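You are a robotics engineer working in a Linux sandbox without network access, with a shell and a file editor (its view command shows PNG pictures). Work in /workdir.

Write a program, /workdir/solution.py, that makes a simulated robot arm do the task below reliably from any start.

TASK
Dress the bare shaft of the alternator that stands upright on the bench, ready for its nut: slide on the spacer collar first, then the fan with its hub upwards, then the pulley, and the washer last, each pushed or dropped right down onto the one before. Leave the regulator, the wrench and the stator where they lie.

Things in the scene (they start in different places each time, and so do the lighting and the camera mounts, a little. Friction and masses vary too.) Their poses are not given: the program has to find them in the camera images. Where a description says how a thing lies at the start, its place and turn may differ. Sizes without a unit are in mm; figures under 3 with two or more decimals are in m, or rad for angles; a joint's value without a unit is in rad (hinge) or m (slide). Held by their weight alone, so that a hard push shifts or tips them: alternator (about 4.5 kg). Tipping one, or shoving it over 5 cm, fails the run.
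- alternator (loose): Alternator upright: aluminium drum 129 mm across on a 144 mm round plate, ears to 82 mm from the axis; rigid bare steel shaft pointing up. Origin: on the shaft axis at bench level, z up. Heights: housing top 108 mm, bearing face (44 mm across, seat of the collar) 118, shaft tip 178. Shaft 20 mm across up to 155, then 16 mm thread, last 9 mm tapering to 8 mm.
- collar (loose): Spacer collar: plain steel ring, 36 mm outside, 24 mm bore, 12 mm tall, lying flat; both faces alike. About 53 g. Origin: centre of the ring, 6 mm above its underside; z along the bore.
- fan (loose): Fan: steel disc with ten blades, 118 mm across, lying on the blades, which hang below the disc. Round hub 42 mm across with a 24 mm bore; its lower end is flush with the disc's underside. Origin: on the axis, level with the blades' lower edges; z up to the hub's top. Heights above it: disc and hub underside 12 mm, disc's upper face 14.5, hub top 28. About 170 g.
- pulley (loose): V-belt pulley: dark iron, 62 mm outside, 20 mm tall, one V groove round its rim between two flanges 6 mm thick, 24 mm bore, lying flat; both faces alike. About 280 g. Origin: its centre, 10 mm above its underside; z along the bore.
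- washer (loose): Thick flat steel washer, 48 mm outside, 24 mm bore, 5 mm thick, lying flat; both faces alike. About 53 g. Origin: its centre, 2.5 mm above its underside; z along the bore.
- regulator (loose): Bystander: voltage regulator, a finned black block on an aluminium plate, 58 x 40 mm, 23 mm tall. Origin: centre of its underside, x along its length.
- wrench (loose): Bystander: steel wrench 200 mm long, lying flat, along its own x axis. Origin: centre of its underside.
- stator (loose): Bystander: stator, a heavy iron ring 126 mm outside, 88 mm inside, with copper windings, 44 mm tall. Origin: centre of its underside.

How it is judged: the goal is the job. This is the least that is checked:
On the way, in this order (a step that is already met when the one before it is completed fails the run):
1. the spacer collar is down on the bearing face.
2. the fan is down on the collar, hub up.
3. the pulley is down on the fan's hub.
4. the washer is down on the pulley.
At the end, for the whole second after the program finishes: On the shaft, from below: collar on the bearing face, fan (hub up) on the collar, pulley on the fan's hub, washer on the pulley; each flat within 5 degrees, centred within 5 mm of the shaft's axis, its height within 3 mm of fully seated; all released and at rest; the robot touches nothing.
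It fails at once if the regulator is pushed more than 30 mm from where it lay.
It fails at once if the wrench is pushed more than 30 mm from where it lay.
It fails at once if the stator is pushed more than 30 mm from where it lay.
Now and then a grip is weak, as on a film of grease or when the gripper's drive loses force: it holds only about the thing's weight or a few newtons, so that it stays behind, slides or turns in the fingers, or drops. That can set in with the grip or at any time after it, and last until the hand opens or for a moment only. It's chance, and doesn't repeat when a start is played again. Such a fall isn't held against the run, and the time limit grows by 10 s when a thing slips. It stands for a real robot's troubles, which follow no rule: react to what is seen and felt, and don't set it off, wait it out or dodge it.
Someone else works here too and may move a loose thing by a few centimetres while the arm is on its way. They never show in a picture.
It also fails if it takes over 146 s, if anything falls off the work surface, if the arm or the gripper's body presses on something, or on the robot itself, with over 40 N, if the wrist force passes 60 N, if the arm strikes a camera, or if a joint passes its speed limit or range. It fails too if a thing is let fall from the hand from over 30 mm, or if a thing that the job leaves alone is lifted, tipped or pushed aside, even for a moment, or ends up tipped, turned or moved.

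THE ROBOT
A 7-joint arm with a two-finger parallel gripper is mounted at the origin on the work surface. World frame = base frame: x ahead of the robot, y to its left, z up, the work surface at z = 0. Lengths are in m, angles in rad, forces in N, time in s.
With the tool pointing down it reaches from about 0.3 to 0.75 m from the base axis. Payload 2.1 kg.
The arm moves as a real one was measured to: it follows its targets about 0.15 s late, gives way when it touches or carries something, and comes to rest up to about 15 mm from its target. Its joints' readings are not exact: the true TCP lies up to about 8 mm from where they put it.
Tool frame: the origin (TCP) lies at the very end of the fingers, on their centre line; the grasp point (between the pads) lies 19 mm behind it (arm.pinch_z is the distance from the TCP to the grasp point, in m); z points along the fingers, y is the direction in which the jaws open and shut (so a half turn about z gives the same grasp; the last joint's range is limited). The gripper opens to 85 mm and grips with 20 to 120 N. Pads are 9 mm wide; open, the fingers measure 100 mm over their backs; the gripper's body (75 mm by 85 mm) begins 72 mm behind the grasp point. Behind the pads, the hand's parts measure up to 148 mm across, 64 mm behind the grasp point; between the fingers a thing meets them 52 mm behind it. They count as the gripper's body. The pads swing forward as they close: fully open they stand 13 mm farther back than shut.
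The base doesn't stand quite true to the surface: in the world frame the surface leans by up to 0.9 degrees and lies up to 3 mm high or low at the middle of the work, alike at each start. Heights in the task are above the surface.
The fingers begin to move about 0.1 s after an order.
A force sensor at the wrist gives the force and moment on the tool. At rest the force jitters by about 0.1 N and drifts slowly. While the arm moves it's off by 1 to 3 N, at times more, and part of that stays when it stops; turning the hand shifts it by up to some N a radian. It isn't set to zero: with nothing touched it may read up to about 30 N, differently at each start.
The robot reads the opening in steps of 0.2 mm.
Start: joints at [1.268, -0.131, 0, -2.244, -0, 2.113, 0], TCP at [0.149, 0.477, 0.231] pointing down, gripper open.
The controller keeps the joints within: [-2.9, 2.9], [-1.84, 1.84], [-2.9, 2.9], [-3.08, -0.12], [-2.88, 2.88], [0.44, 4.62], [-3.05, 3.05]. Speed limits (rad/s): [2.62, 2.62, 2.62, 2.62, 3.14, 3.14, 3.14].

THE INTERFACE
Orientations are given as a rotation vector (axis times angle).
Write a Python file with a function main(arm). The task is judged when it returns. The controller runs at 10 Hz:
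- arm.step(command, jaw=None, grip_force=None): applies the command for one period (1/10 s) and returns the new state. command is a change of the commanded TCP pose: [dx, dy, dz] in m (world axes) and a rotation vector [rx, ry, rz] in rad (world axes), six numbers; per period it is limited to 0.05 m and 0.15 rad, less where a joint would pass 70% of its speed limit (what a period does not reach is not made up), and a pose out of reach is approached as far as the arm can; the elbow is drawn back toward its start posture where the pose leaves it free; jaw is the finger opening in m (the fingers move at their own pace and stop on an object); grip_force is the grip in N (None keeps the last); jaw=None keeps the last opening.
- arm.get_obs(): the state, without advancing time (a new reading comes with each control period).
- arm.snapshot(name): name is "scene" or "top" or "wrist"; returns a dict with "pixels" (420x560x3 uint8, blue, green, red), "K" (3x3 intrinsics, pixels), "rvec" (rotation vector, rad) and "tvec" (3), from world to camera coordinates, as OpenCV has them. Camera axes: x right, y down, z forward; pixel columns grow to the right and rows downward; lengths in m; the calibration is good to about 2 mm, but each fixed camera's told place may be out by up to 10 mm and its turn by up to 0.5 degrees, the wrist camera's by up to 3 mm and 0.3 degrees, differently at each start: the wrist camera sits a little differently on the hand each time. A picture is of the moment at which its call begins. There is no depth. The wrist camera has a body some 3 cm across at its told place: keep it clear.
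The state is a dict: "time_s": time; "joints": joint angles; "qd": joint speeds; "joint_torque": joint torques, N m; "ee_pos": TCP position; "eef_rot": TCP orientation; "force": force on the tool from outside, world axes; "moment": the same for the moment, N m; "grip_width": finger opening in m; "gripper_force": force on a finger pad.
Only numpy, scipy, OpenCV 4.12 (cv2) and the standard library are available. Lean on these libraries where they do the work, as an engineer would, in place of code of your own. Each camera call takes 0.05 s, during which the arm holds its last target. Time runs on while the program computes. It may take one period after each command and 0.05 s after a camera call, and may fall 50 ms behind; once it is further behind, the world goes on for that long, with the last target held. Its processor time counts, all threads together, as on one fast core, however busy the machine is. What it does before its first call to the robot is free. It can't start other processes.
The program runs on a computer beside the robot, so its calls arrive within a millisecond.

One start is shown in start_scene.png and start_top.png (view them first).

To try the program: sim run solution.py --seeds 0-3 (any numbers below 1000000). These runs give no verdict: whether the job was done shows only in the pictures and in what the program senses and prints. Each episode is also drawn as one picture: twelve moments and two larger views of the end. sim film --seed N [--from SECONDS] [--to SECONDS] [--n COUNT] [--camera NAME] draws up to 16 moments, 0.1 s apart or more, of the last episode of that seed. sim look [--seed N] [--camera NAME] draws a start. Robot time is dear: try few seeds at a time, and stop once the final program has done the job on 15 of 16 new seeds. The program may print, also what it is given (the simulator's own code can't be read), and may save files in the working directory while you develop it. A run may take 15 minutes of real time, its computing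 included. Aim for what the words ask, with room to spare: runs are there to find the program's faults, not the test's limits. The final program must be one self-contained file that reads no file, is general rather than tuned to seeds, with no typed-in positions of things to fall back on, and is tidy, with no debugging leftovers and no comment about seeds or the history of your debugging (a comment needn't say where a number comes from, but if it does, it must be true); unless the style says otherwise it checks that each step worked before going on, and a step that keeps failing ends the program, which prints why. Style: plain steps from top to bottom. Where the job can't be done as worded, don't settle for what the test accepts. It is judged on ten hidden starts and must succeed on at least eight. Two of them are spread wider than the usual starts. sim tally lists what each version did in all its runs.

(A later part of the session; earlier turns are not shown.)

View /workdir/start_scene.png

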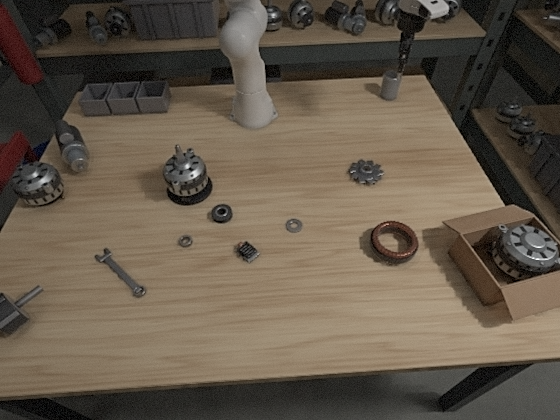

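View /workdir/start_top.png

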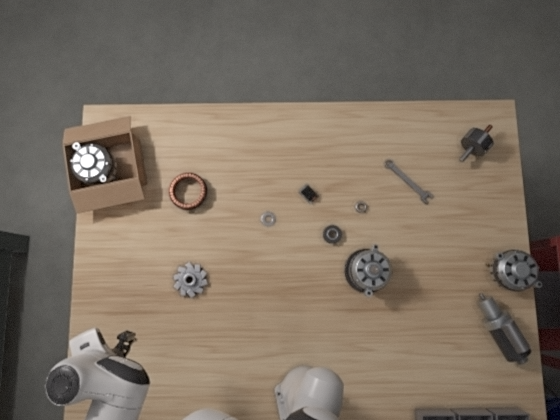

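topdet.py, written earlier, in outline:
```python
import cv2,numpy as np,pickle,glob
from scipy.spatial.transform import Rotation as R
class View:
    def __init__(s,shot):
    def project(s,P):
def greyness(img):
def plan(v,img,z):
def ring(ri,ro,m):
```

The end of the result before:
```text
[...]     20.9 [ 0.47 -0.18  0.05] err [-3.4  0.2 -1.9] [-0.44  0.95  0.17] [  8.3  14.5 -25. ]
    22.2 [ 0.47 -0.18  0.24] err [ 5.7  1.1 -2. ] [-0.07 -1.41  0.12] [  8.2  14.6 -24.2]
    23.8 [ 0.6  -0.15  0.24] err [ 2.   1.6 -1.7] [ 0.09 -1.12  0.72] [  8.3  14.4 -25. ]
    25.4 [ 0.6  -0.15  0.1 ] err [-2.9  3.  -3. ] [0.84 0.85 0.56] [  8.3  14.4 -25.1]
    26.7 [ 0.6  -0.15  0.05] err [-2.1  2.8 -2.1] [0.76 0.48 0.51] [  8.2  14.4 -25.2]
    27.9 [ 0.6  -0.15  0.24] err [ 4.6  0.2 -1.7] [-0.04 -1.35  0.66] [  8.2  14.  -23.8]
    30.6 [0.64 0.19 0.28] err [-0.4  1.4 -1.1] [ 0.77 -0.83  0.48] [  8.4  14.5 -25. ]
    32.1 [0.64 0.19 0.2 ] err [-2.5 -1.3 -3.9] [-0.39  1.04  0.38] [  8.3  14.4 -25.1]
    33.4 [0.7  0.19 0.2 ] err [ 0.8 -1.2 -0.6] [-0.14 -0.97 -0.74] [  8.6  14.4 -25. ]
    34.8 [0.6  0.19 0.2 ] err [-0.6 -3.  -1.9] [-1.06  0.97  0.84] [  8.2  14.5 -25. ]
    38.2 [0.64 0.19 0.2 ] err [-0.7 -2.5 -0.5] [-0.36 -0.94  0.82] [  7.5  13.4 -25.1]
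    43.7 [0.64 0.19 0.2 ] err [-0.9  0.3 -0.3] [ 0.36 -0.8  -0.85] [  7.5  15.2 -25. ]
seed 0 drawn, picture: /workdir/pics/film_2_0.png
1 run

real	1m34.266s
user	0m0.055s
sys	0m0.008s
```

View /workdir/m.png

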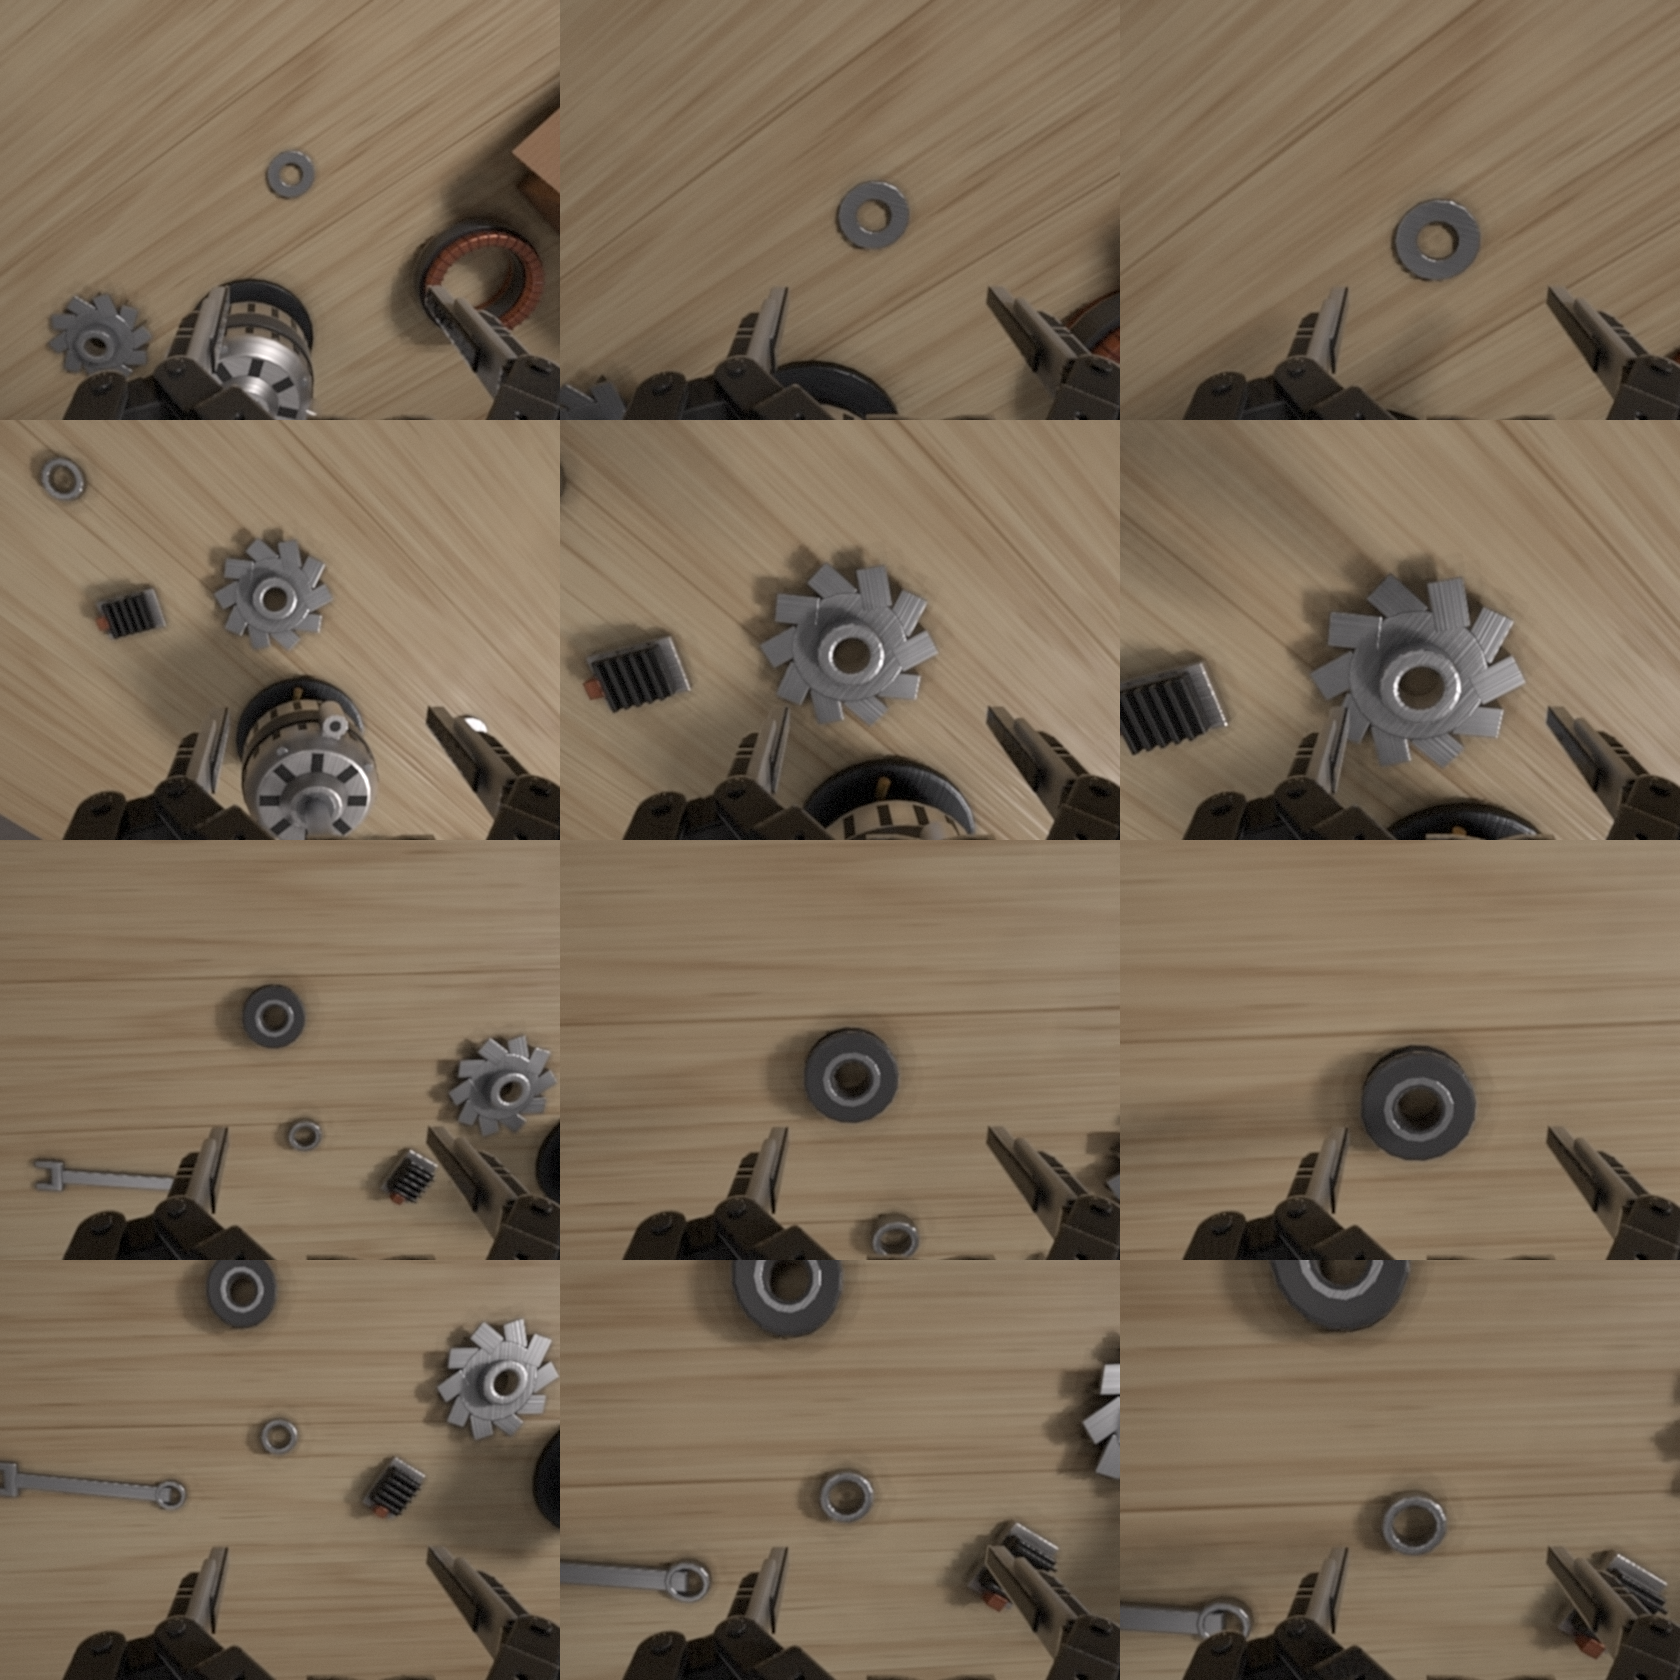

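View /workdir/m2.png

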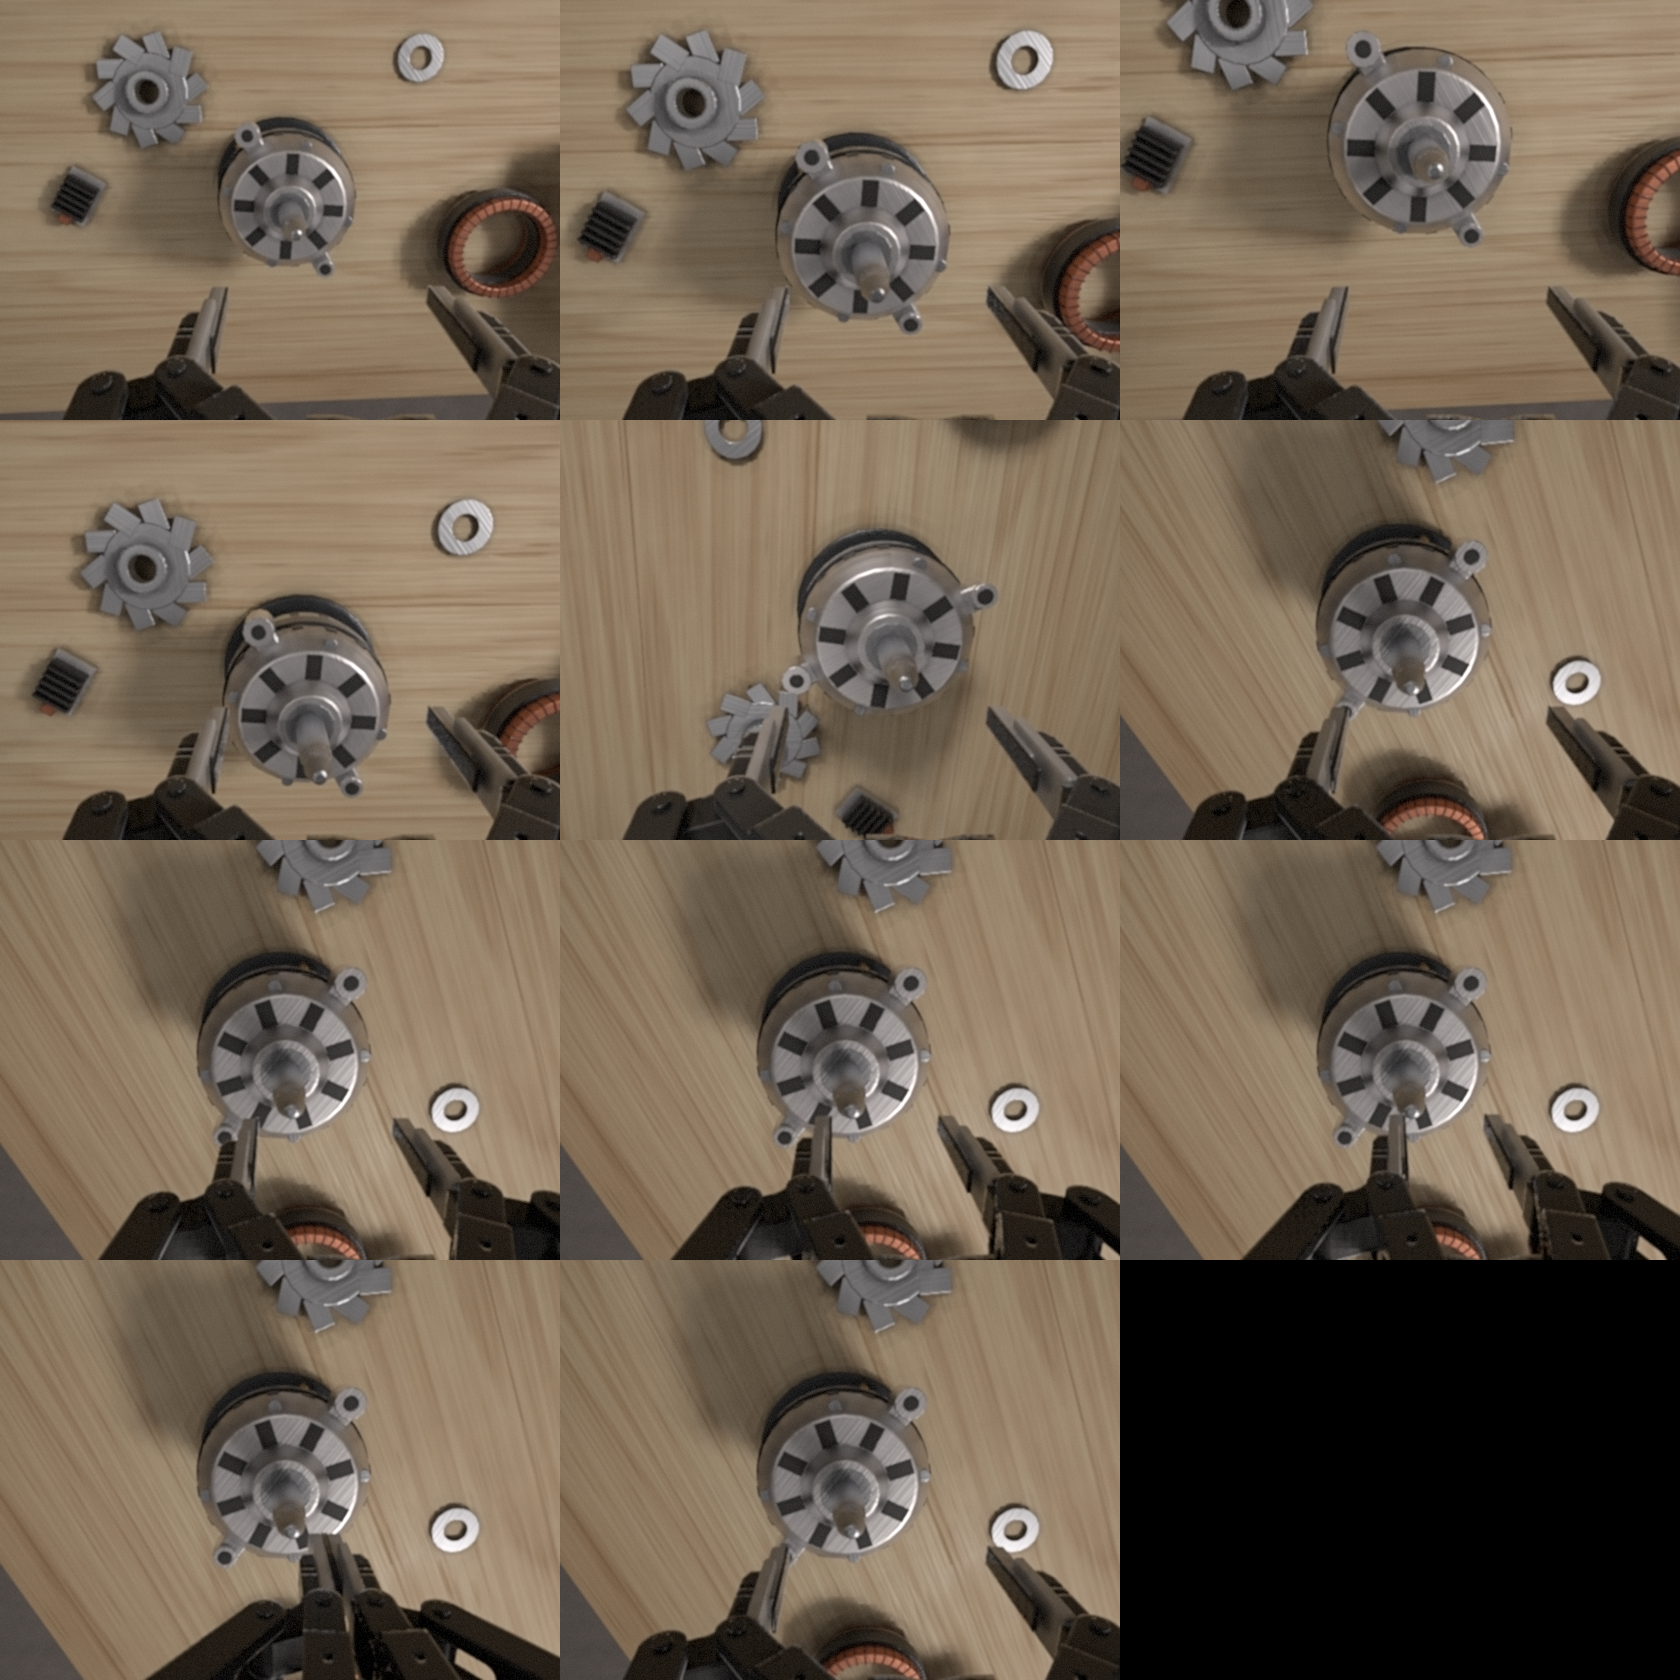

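```bash
cd /workdir; cat > t2.py <<'E'
import pickle,cv2,numpy as np
from scipy.spatial.transform import Rotation as R
log,shots=pickle.load(open('p1.pkl','rb'))
Z=lambda i,u,v,h=70:cv2.resize(shots[i][1]['pixels'][v-h:v+h,u-h:u+h],(560,560),interpolation=cv2.INTER_CUBIC)
cv2.imwrite('m.png',np.vstack([np.hstack([Z(14,305,255),Z(16,312,310),Z(18,285,225)]),np.hstack([Z(3,316,240),Z(9,297,262),Z(12,294,262)]),np.hstack([Z(6,297,262),Z(22,325,310),Z(15,305,150)])]))
for t,s,o in shots[1::3]:
    Rm=R.from_rotvec(np.ravel(s['rvec'])).as_matrix(); c=-Rm.T@np.ravel(s['tvec']);Rt=R.from_rotvec(o['eef_rot']).as_matrix()
    print(t,(Rt.T@(c-o['ee_pos'])*1e3).round(2),np.degrees(R.from_matrix(Rt.T@Rm.T).as_rotvec()).round(2))
np.set_printoptions(suppress=True,linewidth=200)
for l in log[-232:-50:2]:
    print(round(l['time_s'],1),((l['cp']-[.64,.19,.2])*1e3).round(1),((l['ee_pos']-[.64,.19,.2])*1e3).round(1),np.degrees((R.from_rotvec(l['eef_rot'])*R.from_rotvec(l['cr']).inv()).as_rotvec()).round(2),l['force'].round(1))
print([round(l['grip_width']*1e3,1) for l in log[-50:]])
for l in log[40:85]:
    print(round(l['time_s'],1),((l['cp'])*1e3).round(1),((l['ee_pos']-l['cp'])*1e3).round(1),np.degrees((R.from_rotvec(l['eef_rot'])*R.from_rotvec(l['cr']).inv()).as_rotvec()).round(2),l['force'].round(1),l['moment'].round(2))
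E
python3 t2.py
```

View /workdir/m.png

```text
washer22 [ -84.26   22.98 -171.92] [-13.65  13.6  -89.24]
fan22 [ -84.28   22.9  -171.96] [-13.61  13.58 -89.23]
pulley22 [ -84.29   22.94 -171.93] [-13.6   13.61 -89.22]
collar22 [ -84.29   22.92 -171.96] [-13.61  13.59 -89.23]
alt [ -84.33   22.86 -171.96] [-13.57  13.61 -89.24]
alt [ -84.31   22.88 -171.95] [-13.62  13.59 -89.24]
jaw [ -84.29   22.91 -171.96] [-13.61  13.59 -89.23]
jaw [ -84.29   22.91 -171.94] [-13.61  13.59 -89.23]
43.6 [0. 0. 0.] [-1.   0.4 -0.3] [ 0.45 -0.77 -0.88] [  7.5  15.1 -25.1]
43.9 [0.5 0.  0. ] [-0.7 -0.  -0.4] [ 0.24 -0.84 -0.82] [  7.6  15.2 -25.1]
44.0 [1.5 0.  0. ] [-0.1 -0.7 -0.1] [ 0.11 -0.93 -0.79] [  7.6  14.7 -25. ]
44.2 [2.5 0.  0. ] [ 1.1 -1.3  0.1] [-0.01 -1.03 -0.76] [  7.9  15.  -25.1]
44.5 [3.5 0.  0. ] [ 2.5 -1.6 -0.1] [-0.12 -1.12 -0.73] [  7.4  15.4 -25.3]
44.6 [4.5 0.  0. ] [ 3.9 -2.  -0.1] [-0.23 -1.22 -0.7 ] [  7.7  14.7 -25. ]
44.9 [5.5 0.  0. ] [ 5.1 -2.2 -0.1] [-0.28 -1.28 -0.68] [  7.6  15.4 -25. ]
45.0 [6.5 0.  0. ] [ 6.1 -2.2 -0.1] [-0.28 -1.28 -0.68] [  7.8  14.8 -25. ]
45.2 [7.5 0.  0. ] [ 7.1 -2.2 -0.1] [-0.28 -1.28 -0.68] [  7.7  15.1 -25.1]
45.5 [8.5 0.  0. ] [ 8.1 -2.2 -0.1] [-0.28 -1.28 -0.68] [  7.6  14.9 -25.2]
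45.6 [9.5 0.  0. ] [ 9.1 -2.2 -0.1] [-0.28 -1.27 -0.68] [  7.6  15.2 -25.3]
45.9 [10.5  0.   0. ] [10.1 -2.1 -0.1] [-0.28 -1.27 -0.68] [  7.8  15.  -24.9]
46.0 [11.5  0.   0. ] [11.1 -2.2 -0.1] [-0.27 -1.27 -0.68] [  7.6  15.  -25.2]
46.2 [12.5  0.   0. ] [12.1 -2.1 -0.1] [-0.27 -1.26 -0.68] [  7.7  15.1 -25.1]
46.5 [13.5  0.   0. ] [13.  -2.1 -0.1] [-0.27 -1.26 -0.68] [  7.5  15.2 -25.1]
46.6 [14.5  0.   0. ] [14.  -2.1 -0.1] [-0.27 -1.25 -0.68] [  7.6  15.  -24.7]
46.9 [14.5  0.   0. ] [15.  -2.1 -0.1] [-0.27 -1.25 -0.68] [  7.8  15.1 -25. ]
47.0 [13.5  0.   0. ] [15.  -1.9 -0.3] [-0.27 -1.21 -0.68] [  7.7  15.1 -25.1]
47.2 [12.5  0.   0. ] [14.7 -1.6 -0.3] [-0.28 -1.17 -0.67] [  7.6  15.3 -25. ]
47.5 [11.5  0.   0. ] [14.4 -1.4 -0.4] [-0.29 -1.14 -0.67] [  7.8  15.1 -24.9]
47.6 [10.5  0.   0. ] [14.2 -1.1 -0.5] [-0.3  -1.1  -0.67] [  7.5  15.1 -25. ]
47.9 [9.5 0.  0. ] [13.9 -0.9 -0.6] [-0.31 -1.06 -0.67] [  7.7  15.  -24.9]
48.0 [8.5 0.  0. ] [13.6 -0.7 -0.6] [-0.32 -1.03 -0.66] [  7.7  15.  -25. ]
48.2 [7.5 0.  0. ] [13.4 -0.4 -0.8] [-0.32 -0.99 -0.66] [  7.6  14.9 -25. ]
48.5 [6.5 0.  0. ] [12.8 -0.3 -1.3] [-0.34 -0.93 -0.65] [  7.8  15.1 -25. ]
48.6 [5.5 0.  0. ] [12.3 -0.1 -1.9] [-0.36 -0.87 -0.64] [  7.8  14.9 -24.9]
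48.9 [4.5 0.  0. ] [11.8  0.1 -2.4] [-0.37 -0.8  -0.63] [  7.8  15.1 -25. ]
49.0 [3.5 0.  0. ] [11.3  0.2 -2.9] [-0.39 -0.74 -0.61] [  7.9  15.1 -25.1]
49.2 [2.5 0.  0. ] [10.8  0.4 -3.4] [-0.4  -0.68 -0.6 ] [  7.6  15.1 -24.9]
49.5 [1.5 0.  0. ] [10.2  0.5 -3.9] [-0.42 -0.62 -0.59] [  7.8  15.1 -24.7]
49.6 [0.5 0.  0. ] [ 9.2  0.5 -3.8] [-0.44 -0.57 -0.57] [  7.7  15.3 -25.1]
49.9 [0.  0.5 0. ] [ 7.8  0.4 -3.6] [-0.46 -0.5  -0.56] [  7.9  15.  -25. ]
50.0 [0.  1.5 0. ] [ 7.2  1.  -3.5] [-0.46 -0.48 -0.5 ] [  8.1  15.3 -25.1]
50.2 [0.  2.5 0. ] [ 6.8  2.1 -3.5] [-0.45 -0.48 -0.42] [  7.9  15.  -24.9]
50.5 [0.  3.5 0. ] [ 6.6  2.9 -3.5] [-0.44 -0.48 -0.36] [  8.   15.1 -25.2]
50.6 [0.  4.5 0. ] [ 6.3  3.8 -3.5] [-0.43 -0.48 -0.29] [  7.8  15.3 -25.1]
50.9 [0.  5.5 0. ] [ 6.   4.8 -3.5] [-0.42 -0.47 -0.22] [  7.6  15.1 -25. ]
51.0 [0.  6.5 0. ] [ 5.8  5.7 -3.5] [-0.41 -0.47 -0.15] [  7.7  15.1 -24.9]
51.2 [0.  7.5 0. ] [ 5.5  6.6 -3.5] [-0.4  -0.47 -0.08] [  7.9  15.  -25.1]
51.5 [0.  8.5 0. ] [ 5.2  7.5 -3.5] [-0.39 -0.47 -0.01] [  7.7  15.2 -25.1]
51.6 [0.  9.5 0. ] [ 4.9  8.4 -3.5] [-0.38 -0.46  0.06] [  7.8  15.1 -25. ]
51.9 [ 0.  10.5  0. ] [ 4.6  9.3 -3.5] [-0.37 -0.46  0.13] [  7.6  14.8 -25. ]
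52.0 [ 0.  11.5  0. ] [ 4.4 10.2 -3.5] [-0.37 -0.46  0.2 ] [  7.5  14.9 -25.3]
52.2 [ 0.  12.5  0. ] [ 4.1 11.1 -3.5] [-0.36 -0.45  0.27] [  7.7  14.9 -25.3]
52.5 [ 0.  13.5  0. ] [ 3.8 12.  -3.6] [-0.35 -0.45  0.34] [  7.7  14.8 -24.9]
52.6 [ 0.  14.5  0. ] [ 3.5 12.9 -3.6] [-0.34 -0.45  0.41] [  7.9  15.1 -25.1]
52.9 [ 0.  14.5  0. ] [ 3.2 13.8 -3.5] [-0.33 -0.45  0.48] [  8.1  15.  -25.1]
53.0 [ 0.  13.5  0. ] [ 3.4 13.3 -3.5] [-0.36 -0.45  0.45] [  7.8  14.9 -24.9]
53.2 [ 0.  12.5  0. ] [ 3.7 12.2 -3.6] [-0.39 -0.46  0.35] [  7.8  14.9 -24.8]
53.5 [ 0.  11.5  0. ] [ 4.  11.4 -3.5] [-0.41 -0.47  0.27] [  7.7  15.1 -24.6]
53.6 [ 0.  10.5  0. ] [ 4.3 10.5 -3.6] [-0.44 -0.48  0.2 ] [  7.8  15.1 -25. ]
53.9 [0.  9.5 0. ] [ 4.5  9.6 -3.6] [-0.47 -0.48  0.12] [  7.8  15.  -25. ]
54.0 [0.  8.5 0. ] [ 4.8  8.8 -3.6] [-0.49 -0.49  0.05] [  7.7  15.  -24.9]
54.2 [0.  7.5 0. ] [ 5.1  7.9 -3.6] [-0.52 -0.5  -0.02] [  7.7  15.2 -24.7]
54.5 [0.  6.5 0. ] [ 5.3  7.  -3.6] [-0.55 -0.51 -0.1 ] [  7.8  15.3 -24.9]
54.6 [0.  5.5 0. ] [ 5.6  6.1 -3.6] [-0.59 -0.52 -0.16] [  7.6  15.  -25. ]
54.9 [0.  4.5 0. ] [ 5.9  5.3 -3.6] [-0.62 -0.53 -0.24] [  7.6  14.9 -25. ]
55.0 [0.  3.5 0. ] [ 6.1  4.4 -3.6] [-0.65 -0.54 -0.31] [  7.2  15.2 -25.3]
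55.2 [0.  2.5 0. ] [ 6.4  3.5 -3.6] [-0.68 -0.54 -0.38] [  7.6  15.3 -25. ]
55.5 [0.  1.5 0. ] [ 6.6  2.7 -3.6] [-0.71 -0.55 -0.45] [  7.7  15.2 -24.9]
55.6 [0.  0.5 0. ] [ 6.9  1.8 -3.6] [-0.74 -0.56 -0.52] [  7.7  15.  -25.1]
55.9 [0.  0.  0.5] [ 7.1  0.9 -3.6] [-0.77 -0.57 -0.59] [  7.5  15.1 -24.9]
56.0 [0.  0.  1.5] [ 7.3  0.7 -2.9] [-0.76 -0.62 -0.61] [  7.6  14.9 -25. ]
56.2 [0.  0.  2.5] [ 7.5  0.8 -1.8] [-0.73 -0.72 -0.61] [  7.7  14.9 -25.3]
56.5 [0.  0.  3.5] [ 7.7  0.8 -0.9] [-0.71 -0.79 -0.61] [  7.6  15.  -25.1]
56.6 [0.  0.  4.5] [ 7.9  0.9 -0. ] [-0.69 -0.86 -0.61] [  7.7  15.4 -25. ]
56.9 [0.  0.  5.5] [8.  0.9 0.9] [-0.67 -0.94 -0.61] [  7.7  14.9 -25. ]
57.0 [0.  0.  6.5] [8.1 0.9 1.8] [-0.65 -0.98 -0.61] [  7.6  15.1 -25. ]
57.2 [0.  0.  7.5] [7.9 0.8 2.8] [-0.65 -1.   -0.62] [  7.7  15.1 -25.1]
57.5 [0.  0.  8.5] [7.7 0.8 3.7] [-0.65 -1.01 -0.62] [  7.9  15.2 -25. ]
57.6 [0.  0.  9.5] [7.5 0.7 4.6] [-0.65 -1.02 -0.62] [  7.7  15.  -25.1]
57.9 [ 0.   0.  10.5] [7.3 0.6 5.5] [-0.64 -1.03 -0.62] [  7.7  15.2 -25. ]
58.0 [ 0.   0.  11.5] [7.1 0.6 6.5] [-0.64 -1.04 -0.62] [  7.9  15.1 -24.9]
58.2 [ 0.   0.  12.5] [6.9 0.5 7.4] [-0.64 -1.05 -0.62] [  7.6  15.4 -25.1]
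58.5 [ 0.   0.  13.5] [6.7 0.4 8.3] [-0.64 -1.06 -0.62] [  7.6  15.2 -25. ]
58.6 [ 0.   0.  14.5] [6.5 0.4 9.3] [-0.63 -1.07 -0.62] [  7.6  15.2 -24.9]
58.9 [ 0.   0.  14.5] [ 6.3  0.3 10.2] [-0.63 -1.08 -0.62] [  7.8  15.5 -25.2]
59.0 [ 0.   0.  13.5] [ 6.2  0.3 10.3] [-0.64 -1.08 -0.63] [  7.7  15.5 -25.2]
59.2 [ 0.   0.  12.5] [ 6.1  0.3 10.3] [-0.64 -1.06 -0.62] [  7.7  15.3 -25.3]
59.5 [ 0.   0.  11.5] [ 6.1  0.2 10.3] [-0.64 -1.05 -0.63] [  7.7  15.2 -25.2]
59.6 [ 0.   0.  10.5] [5.8 0.2 9.9] [-0.66 -1.   -0.63] [  7.8  15.3 -24.9]
59.9 [0.  0.  9.5] [ 5.1 -0.1  9. ] [-0.69 -0.9  -0.62] [  7.9  15.2 -25.3]
60.0 [0.  0.  8.5] [ 4.5 -0.2  8.2] [-0.72 -0.81 -0.62] [  8.1  15.1 -25.3]
60.2 [0.  0.  7.5] [ 3.9 -0.4  7.4] [-0.75 -0.72 -0.62] [  8.1  15.5 -25.1]
60.5 [0.  0.  6.5] [ 3.3 -0.6  6.6] [-0.77 -0.63 -0.62] [  7.6  15.2 -25. ]
60.6 [0.  0.  5.5] [ 2.6 -0.8  5.9] [-0.8  -0.54 -0.62] [  7.9  14.8 -25. ]
60.9 [0.  0.  4.5] [ 2.  -1.   5.1] [-0.83 -0.45 -0.62] [  7.8  14.9 -25.1]
61.0 [0.  0.  3.5] [ 1.4 -1.2  4.3] [-0.86 -0.36 -0.62] [  8.   15.  -24.9]
61.2 [0.  0.  2.5] [ 0.8 -1.3  3.5] [-0.88 -0.27 -0.62] [  7.9  14.9 -24.8]
61.5 [0.  0.  1.5] [ 0.2 -1.5  2.8] [-0.91 -0.18 -0.62] [  7.6  15.  -24.7]
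61.6 [0.  0.  0.5] [-0.4 -1.7  2. ] [-0.94 -0.09 -0.62] [  7.7  15.1 -25.1]
[85.3, 71.9, 60.3, 60.0, 60.0, 60.0, 60.0, 60.0, 60.0, 60.0, 60.0, 48.4, 47.9, 47.9, 47.9, 47.9, 47.9, 47.9, 47.9, 47.9, 47.9, 36.5, 36.1, 36.1, 36.1, 36.1, 36.1, 36.1, 36.1, 36.1, 36.1, 22.6, 7.6, 0.0, 0.0, 0.0, 0.0, 0.0, 0.0, 0.0, 0.0, 13.4, 28.4, 43.5, 58.5, 73.5, 84.9, 84.9, 84.9, 84.9]
4.2 [530. 335. 240.] [ 0.6 -1.4 -1.1] [ 0.04 -1.09  0.83] [  8.   14.1 -25.2] [ 0.36 -0.13  0.05]
4.3 [530. 335. 234.] [ 0.4 -1.   4.8] [ 0.12 -1.03  0.8 ] [  8.2  13.9 -25. ] [ 0.35 -0.13  0.05]
4.4 [530.  335.  218.1] [ 0.1 -1.1 19.1] [ 0.08 -0.89  0.79] [  7.8  14.1 -24. ] [ 0.36 -0.16  0.05]
4.5 [530.  335.  195.7] [-2.3 -2.7 33. ] [-0.37 -0.18  0.78] [  8.3  13.9 -23.8] [ 0.37 -0.17  0.05]
4.6 [530. 335. 170.] [-5.  -4.9 40. ] [-0.98  0.63  0.76] [  8.5  14.2 -23.9] [ 0.39 -0.19  0.04]
4.7 [530.  335.  144.3] [-5.5 -5.9 39. ] [-1.39  0.95  0.77] [  7.9  13.1 -24.5] [ 0.43 -0.22  0.04]
4.8 [530.  335.  121.9] [-5.4 -6.5 32.3] [-1.69  1.05  0.81] [  7.9  13.5 -26.2] [ 0.44 -0.22  0.04]
4.9 [530. 335. 106.] [-5.1 -7.  22. ] [-1.88  1.02  0.85] [  8.6  13.4 -25.9] [ 0.45 -0.22  0.04]
5.0 [530. 335. 100.] [-4.6 -7.   8.4] [-1.94  0.9   0.9 ] [  8.5  13.5 -26.5] [ 0.45 -0.21  0.05]
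5.1 [530. 335. 100.] [-3.7 -6.6 -2.1] [-1.88  0.77  0.91] [  7.7  13.9 -27. ] [ 0.45 -0.21  0.04]
5.2 [530. 335. 100.] [-2.7 -5.9 -3.7] [-1.72  0.63  0.91] [  7.9  13.6 -25.2] [ 0.44 -0.19  0.05]
5.3 [530. 335. 100.] [-1.8 -5.2 -3.2] [-1.56  0.52  0.89] [  8.4  14.  -25.2] [ 0.44 -0.2   0.05]
5.4 [530. 335. 100.] [-1.8 -4.9 -3.2] [-1.49  0.54  0.88] [  8.1  14.1 -25.3] [ 0.42 -0.2   0.04]
5.5 [530. 335. 100.] [-1.9 -4.7 -3.3] [-1.42  0.57  0.88] [  8.   13.8 -25.3] [ 0.42 -0.2   0.05]
5.6 [530. 335. 100.] [-2.  -4.4 -3.4] [-1.36  0.61  0.86] [  8.   13.7 -25.2] [ 0.43 -0.19  0.05]
5.7 [530. 335. 100.] [-2.2 -4.2 -3.4] [-1.3   0.65  0.83] [  8.   13.9 -25.1] [ 0.41 -0.2   0.04]
5.8 [530. 335. 100.] [-2.3 -4.  -3.5] [-1.24  0.68  0.81] [  8.2  13.9 -25.2] [ 0.42 -0.2   0.05]
6.0 [530.  335.   92.2] [-2.4 -3.8  4.2] [-1.16  0.73  0.77] [  8.4  13.8 -25.2] [ 0.42 -0.21  0.04]
6.0 [530. 335.  75.] [-2.9 -3.8 20.7] [-1.13  0.78  0.76] [  8.3  14.  -24. ] [ 0.43 -0.22  0.04]
6.2 [530.  335.   57.8] [-4.6 -4.7 30.5] [-1.13  0.85  0.76] [  8.1  14.  -23.2] [ 0.42 -0.21  0.05]
6.2 [530. 335.  50.] [-6.4 -6.1 21.7] [-1.24  0.95  0.78] [  7.3  13.5 -24.7] [ 0.41 -0.2   0.04]
6.3 [530. 335.  50.] [-6.8 -6.5  3.9] [-1.35  1.    0.8 ] [  8.   13.8 -25.9] [ 0.44 -0.21  0.04]
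6.5 [530. 335.  50.] [-6.  -6.1 -5.1] [-1.31  0.89  0.81] [  8.1  14.1 -26.8] [ 0.43 -0.21  0.05]
6.5 [530. 335.  50.] [-4.7 -5.  -4.8] [-1.15  0.71  0.78] [  7.8  13.6 -25.4] [ 0.42 -0.2   0.04]
6.7 [530. 335.  50.] [-2.5 -3.5 -2.8] [-0.96  0.49  0.76] [  8.5  14.  -25.1] [ 0.42 -0.22  0.04]
6.8 [530. 335.  50.] [-2.  -3.1 -2.3] [-0.88  0.46  0.73] [  8.3  14.1 -24.8] [ 0.41 -0.2   0.05]
6.8 [530. 335.  50.] [-2.1 -3.  -2.3] [-0.84  0.49  0.71] [  8.3  14.  -25.1] [ 0.41 -0.19  0.05]
7.0 [530. 335.  50.] [-2.2 -2.8 -2.3] [-0.8   0.52  0.68] [  8.   14.1 -25.1] [ 0.41 -0.18  0.04]
7.0 [530. 335.  50.] [-2.3 -2.6 -2.4] [-0.77  0.54  0.67] [  8.2  13.8 -25.1] [ 0.41 -0.19  0.05]
7.2 [530.  335.   54.4] [-2.4 -2.5 -6.8] [-0.72  0.58  0.64] [  8.1  14.1 -25.4] [ 0.4  -0.19  0.05]
7.3 [530.  335.   66.6] [ -1.7  -1.9 -18.1] [-0.64  0.5   0.62] [  8.   13.8 -26. ] [ 0.38 -0.17  0.04]
7.4 [530.  335.   84.7] [  1.5   0.3 -30.7] [-0.29  0.02  0.6 ] [  8.   14.  -25.9] [ 0.36 -0.15  0.04]
7.5 [530.  335.  107.1] [  5.6   3.5 -39.5] [ 0.23 -0.65  0.58] [  8.3  14.1 -26.2] [ 0.38 -0.17  0.05]
7.6 [530.  335.  132.1] [  7.4   5.4 -42.9] [ 0.56 -0.89  0.54] [  8.4  14.2 -26.4] [ 0.36 -0.15  0.05]
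7.7 [530.  335.  157.9] [  7.6   6.4 -41.6] [ 0.83 -0.95  0.51] [  8.2  14.5 -25.9] [ 0.34 -0.15  0.05]
7.8 [530.  335.  182.9] [  6.6   6.5 -38. ] [ 1.05 -0.92  0.48] [  8.6  14.6 -24.7] [ 0.32 -0.14  0.05]
7.9 [530.  335.  205.3] [  5.1   6.3 -33.2] [ 1.21 -0.87  0.48] [  8.2  14.8 -24.1] [ 0.31 -0.14  0.04]
8.0 [530.  335.  223.4] [  3.8   5.8 -27.2] [ 1.29 -0.83  0.49] [  7.6  13.8 -24.4] [ 0.3  -0.13  0.04]
8.1 [530.  335.  235.6] [  2.8   5.3 -19.4] [ 1.3  -0.78  0.5 ] [  8.3  14.1 -23.8] [ 0.3  -0.14  0.04]
8.2 [530. 335. 240.] [ 2.1  5.  -9.3] [ 1.27 -0.7   0.51] [  7.7  14.1 -23.9] [ 0.3  -0.15  0.04]
8.3 [530. 335. 240.] [ 1.7  4.6 -1.9] [ 1.19 -0.57  0.51] [  8.4  13.8 -24.1] [ 0.31 -0.14  0.04]
8.4 [530.1 333.7 240. ] [ 1.1  5.4 -0.9] [ 1.09 -0.41  0.14] [  8.2  13.8 -25.2] [ 0.32 -0.17  0.04]
8.5 [530.4 330.  240. ] [ 0.5  8.2 -1.2] [ 0.96 -0.3  -0.94] [  8.3  14.2 -25.3] [ 0.34 -0.16  0.03]
8.6 [530.8 324.1 240. ] [ 0.9 12.  -1.4] [ 0.8  -0.29 -2.71] [  8.   14.  -25.2] [ 0.34 -0.15  0.04]
8.7 [531.4 316.1 240. ] [ 2.1 15.7 -1.9] [ 0.64 -0.26 -4.33] [  8.   14.  -24.8] [ 0.37 -0.15  0.04]
```

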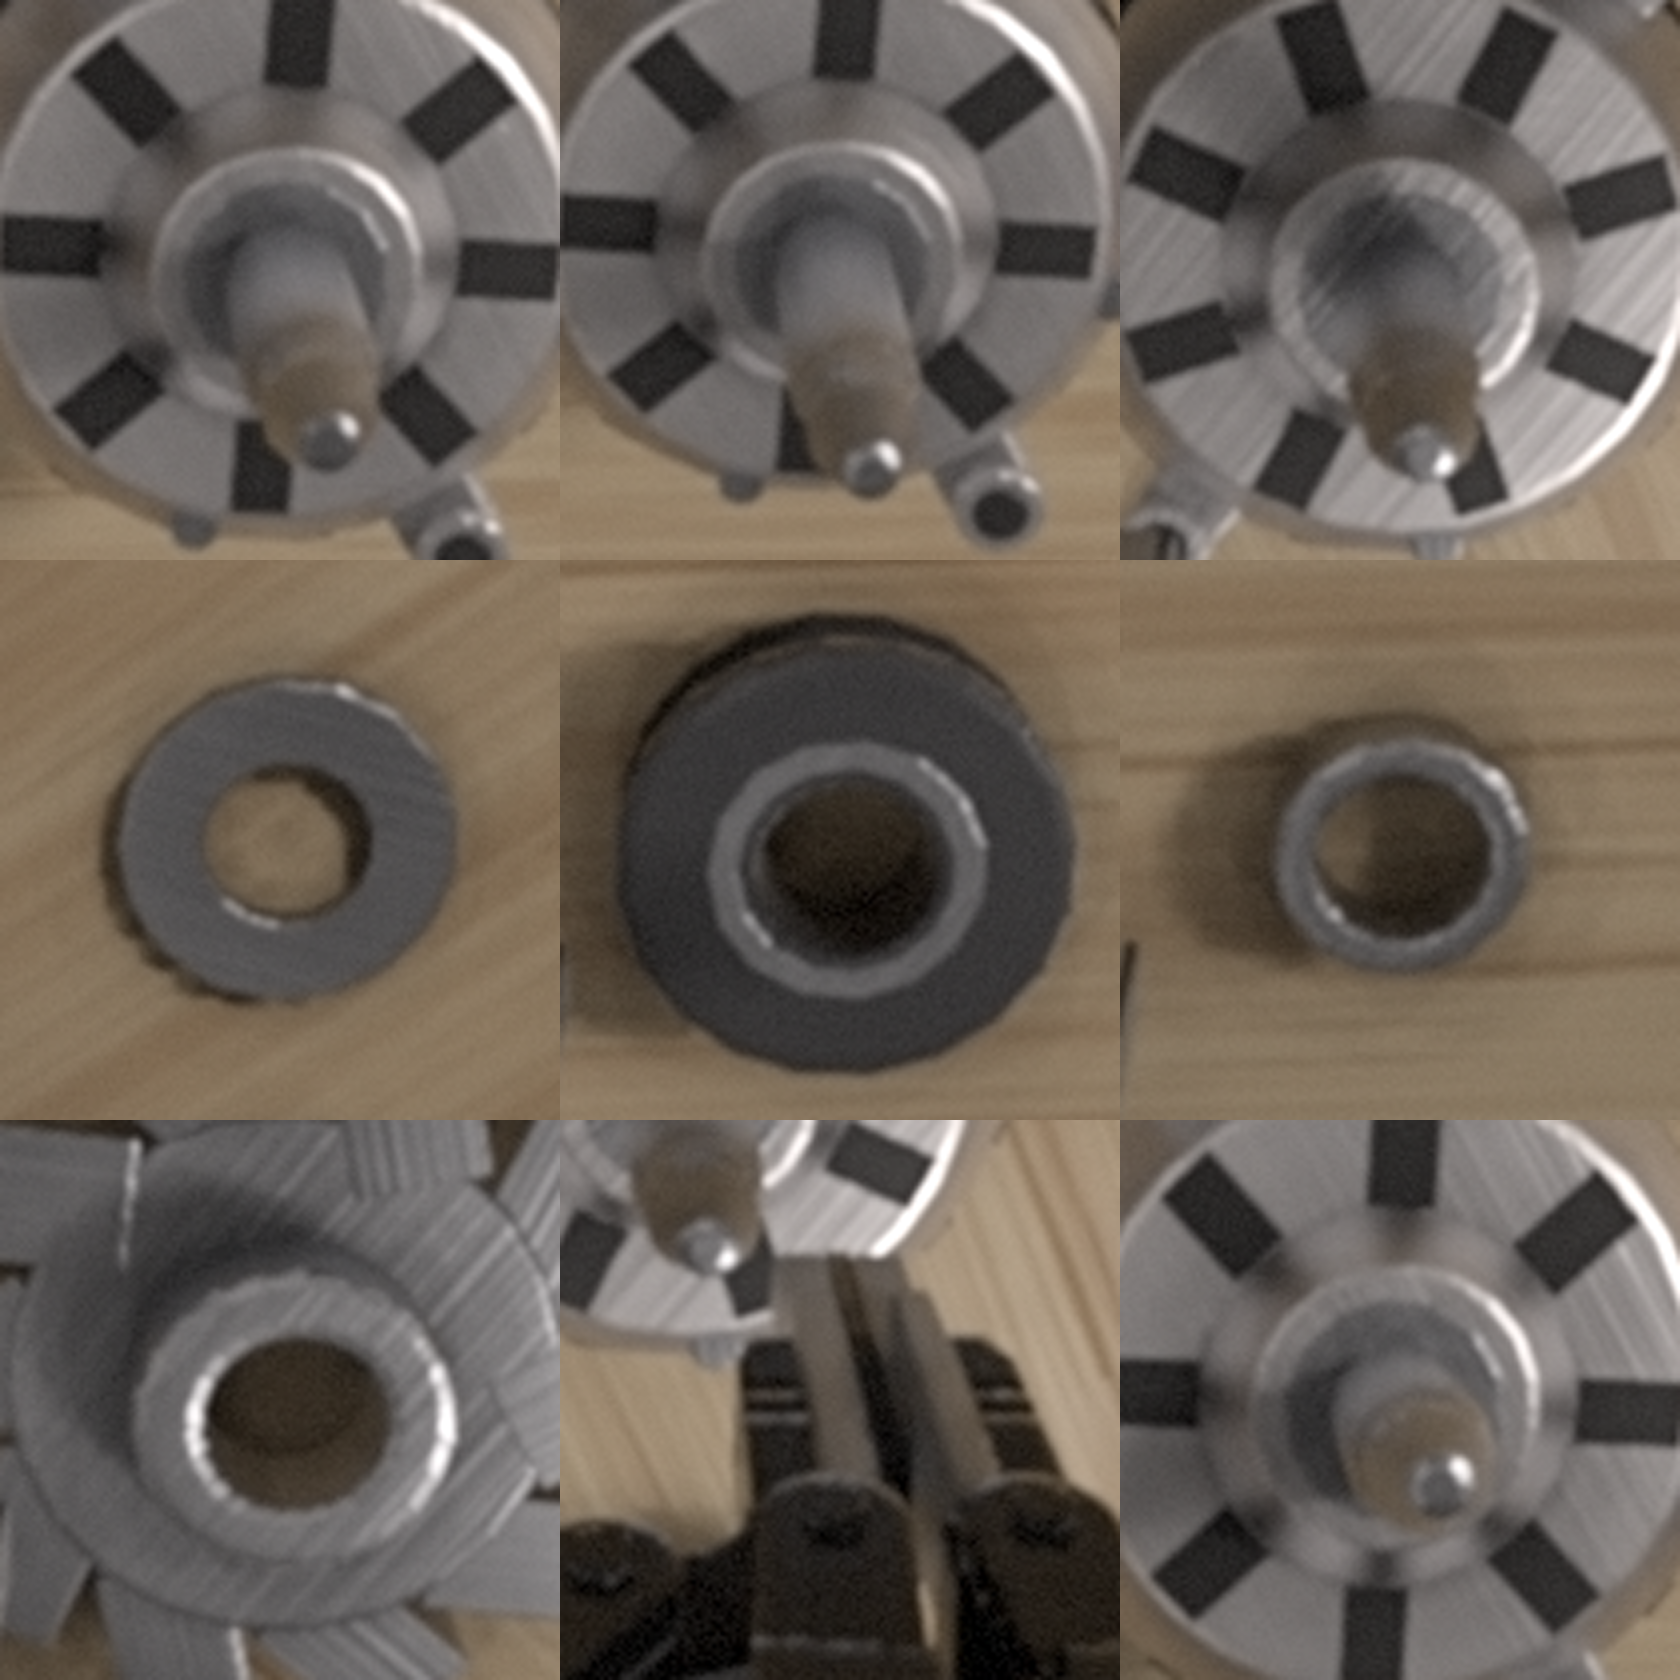

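```bash
cd /workdir; cat > t3.py <<'E'
import pickle,cv2,numpy as np
from topdet import View
from scipy.optimize import least_squares
log,shots=pickle.load(open('p1.pkl','rb'))
np.set_printoptions(suppress=True,precision=2,linewidth=200)
def rect(v,c,h=.07,cell=.00025):
    a=np.arange(-h,h,cell);X,Y=np.meshgrid(a,a,indexing='ij')
    return cv2.remap(v.img,v.project(np.dstack([X+c[0],Y+c[1],0*X+c[2]])).astype(np.float32),None,cv2.INTER_CUBIC)
ims=[];obs=[]
for i in range(13,21):
    v=View(shots[i][1]);im=rect(v,(.64,.19,.108));ims.append(im)
    g=cv2.GaussianBlur(im.mean(2),(0,0),2)
    n,l,st,ce=cv2.connectedComponentsWithStats((g<70).astype(np.uint8))
    k=[j for j in range(n) if 2000<st[j,4]<3300 and 100<np.hypot(*(ce[j]-280))<220]
    P=ce[k][:,::-1]*.25-70
    r=least_squares(lambda p:np.hypot(*(P-p[:2]).T)-p[2],[0,0,39],loss='soft_l1',f_scale=.2)
    print(i,len(k),r.x,r.fun.std().round(2),'area',st[k,4].mean()/16,(v.c-[.64,.19,.108])*1e3)
cv2.imwrite('m.png',np.vstack([np.hstack(ims[:3]),np.hstack([rect(View(shots[i][1]),c,.07) for i,c in[(6,(.55,.06,.028)),(9,(.47,-.18,.02)),(12,(.6,-.15,.012))]])]))
E
python3 t3.py
```

View /workdir/m.png

```text
13 3 [27.62  6.84 25.14] 0.0 area 158.41666666666666 [-86.98 -24.53 341.28]
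14 4 [20.62 13.95 29.31] 3.73 area 166.21875 [-83.47 -23.62 261.74]
15 4 [-5.88  5.78 37.28] 7.4 area 181.703125 [-26.66 -22.62 261.98]
16 4 [-12.44  -9.57  36.61] 9.14 area 184.46875 [-121.67  -23.97  263.87]
17 3 [15.38 -6.74 38.38] 0.0 area 190.72916666666666 [-33.52  80.6  262.44]
18 3 [ -19428.45 -458265.73  458705.11] 2.5 area 141.5625 [-13.8  -87.47 262.89]
19 2 [ 3.1   0.32 29.87] 0.0 area 158.125 [-11.22 -85.76 266.41]
20 2 [ 3.11  0.37 29.82] 0.0 area 158.8125 [-11.23 -85.76 266.41]
```

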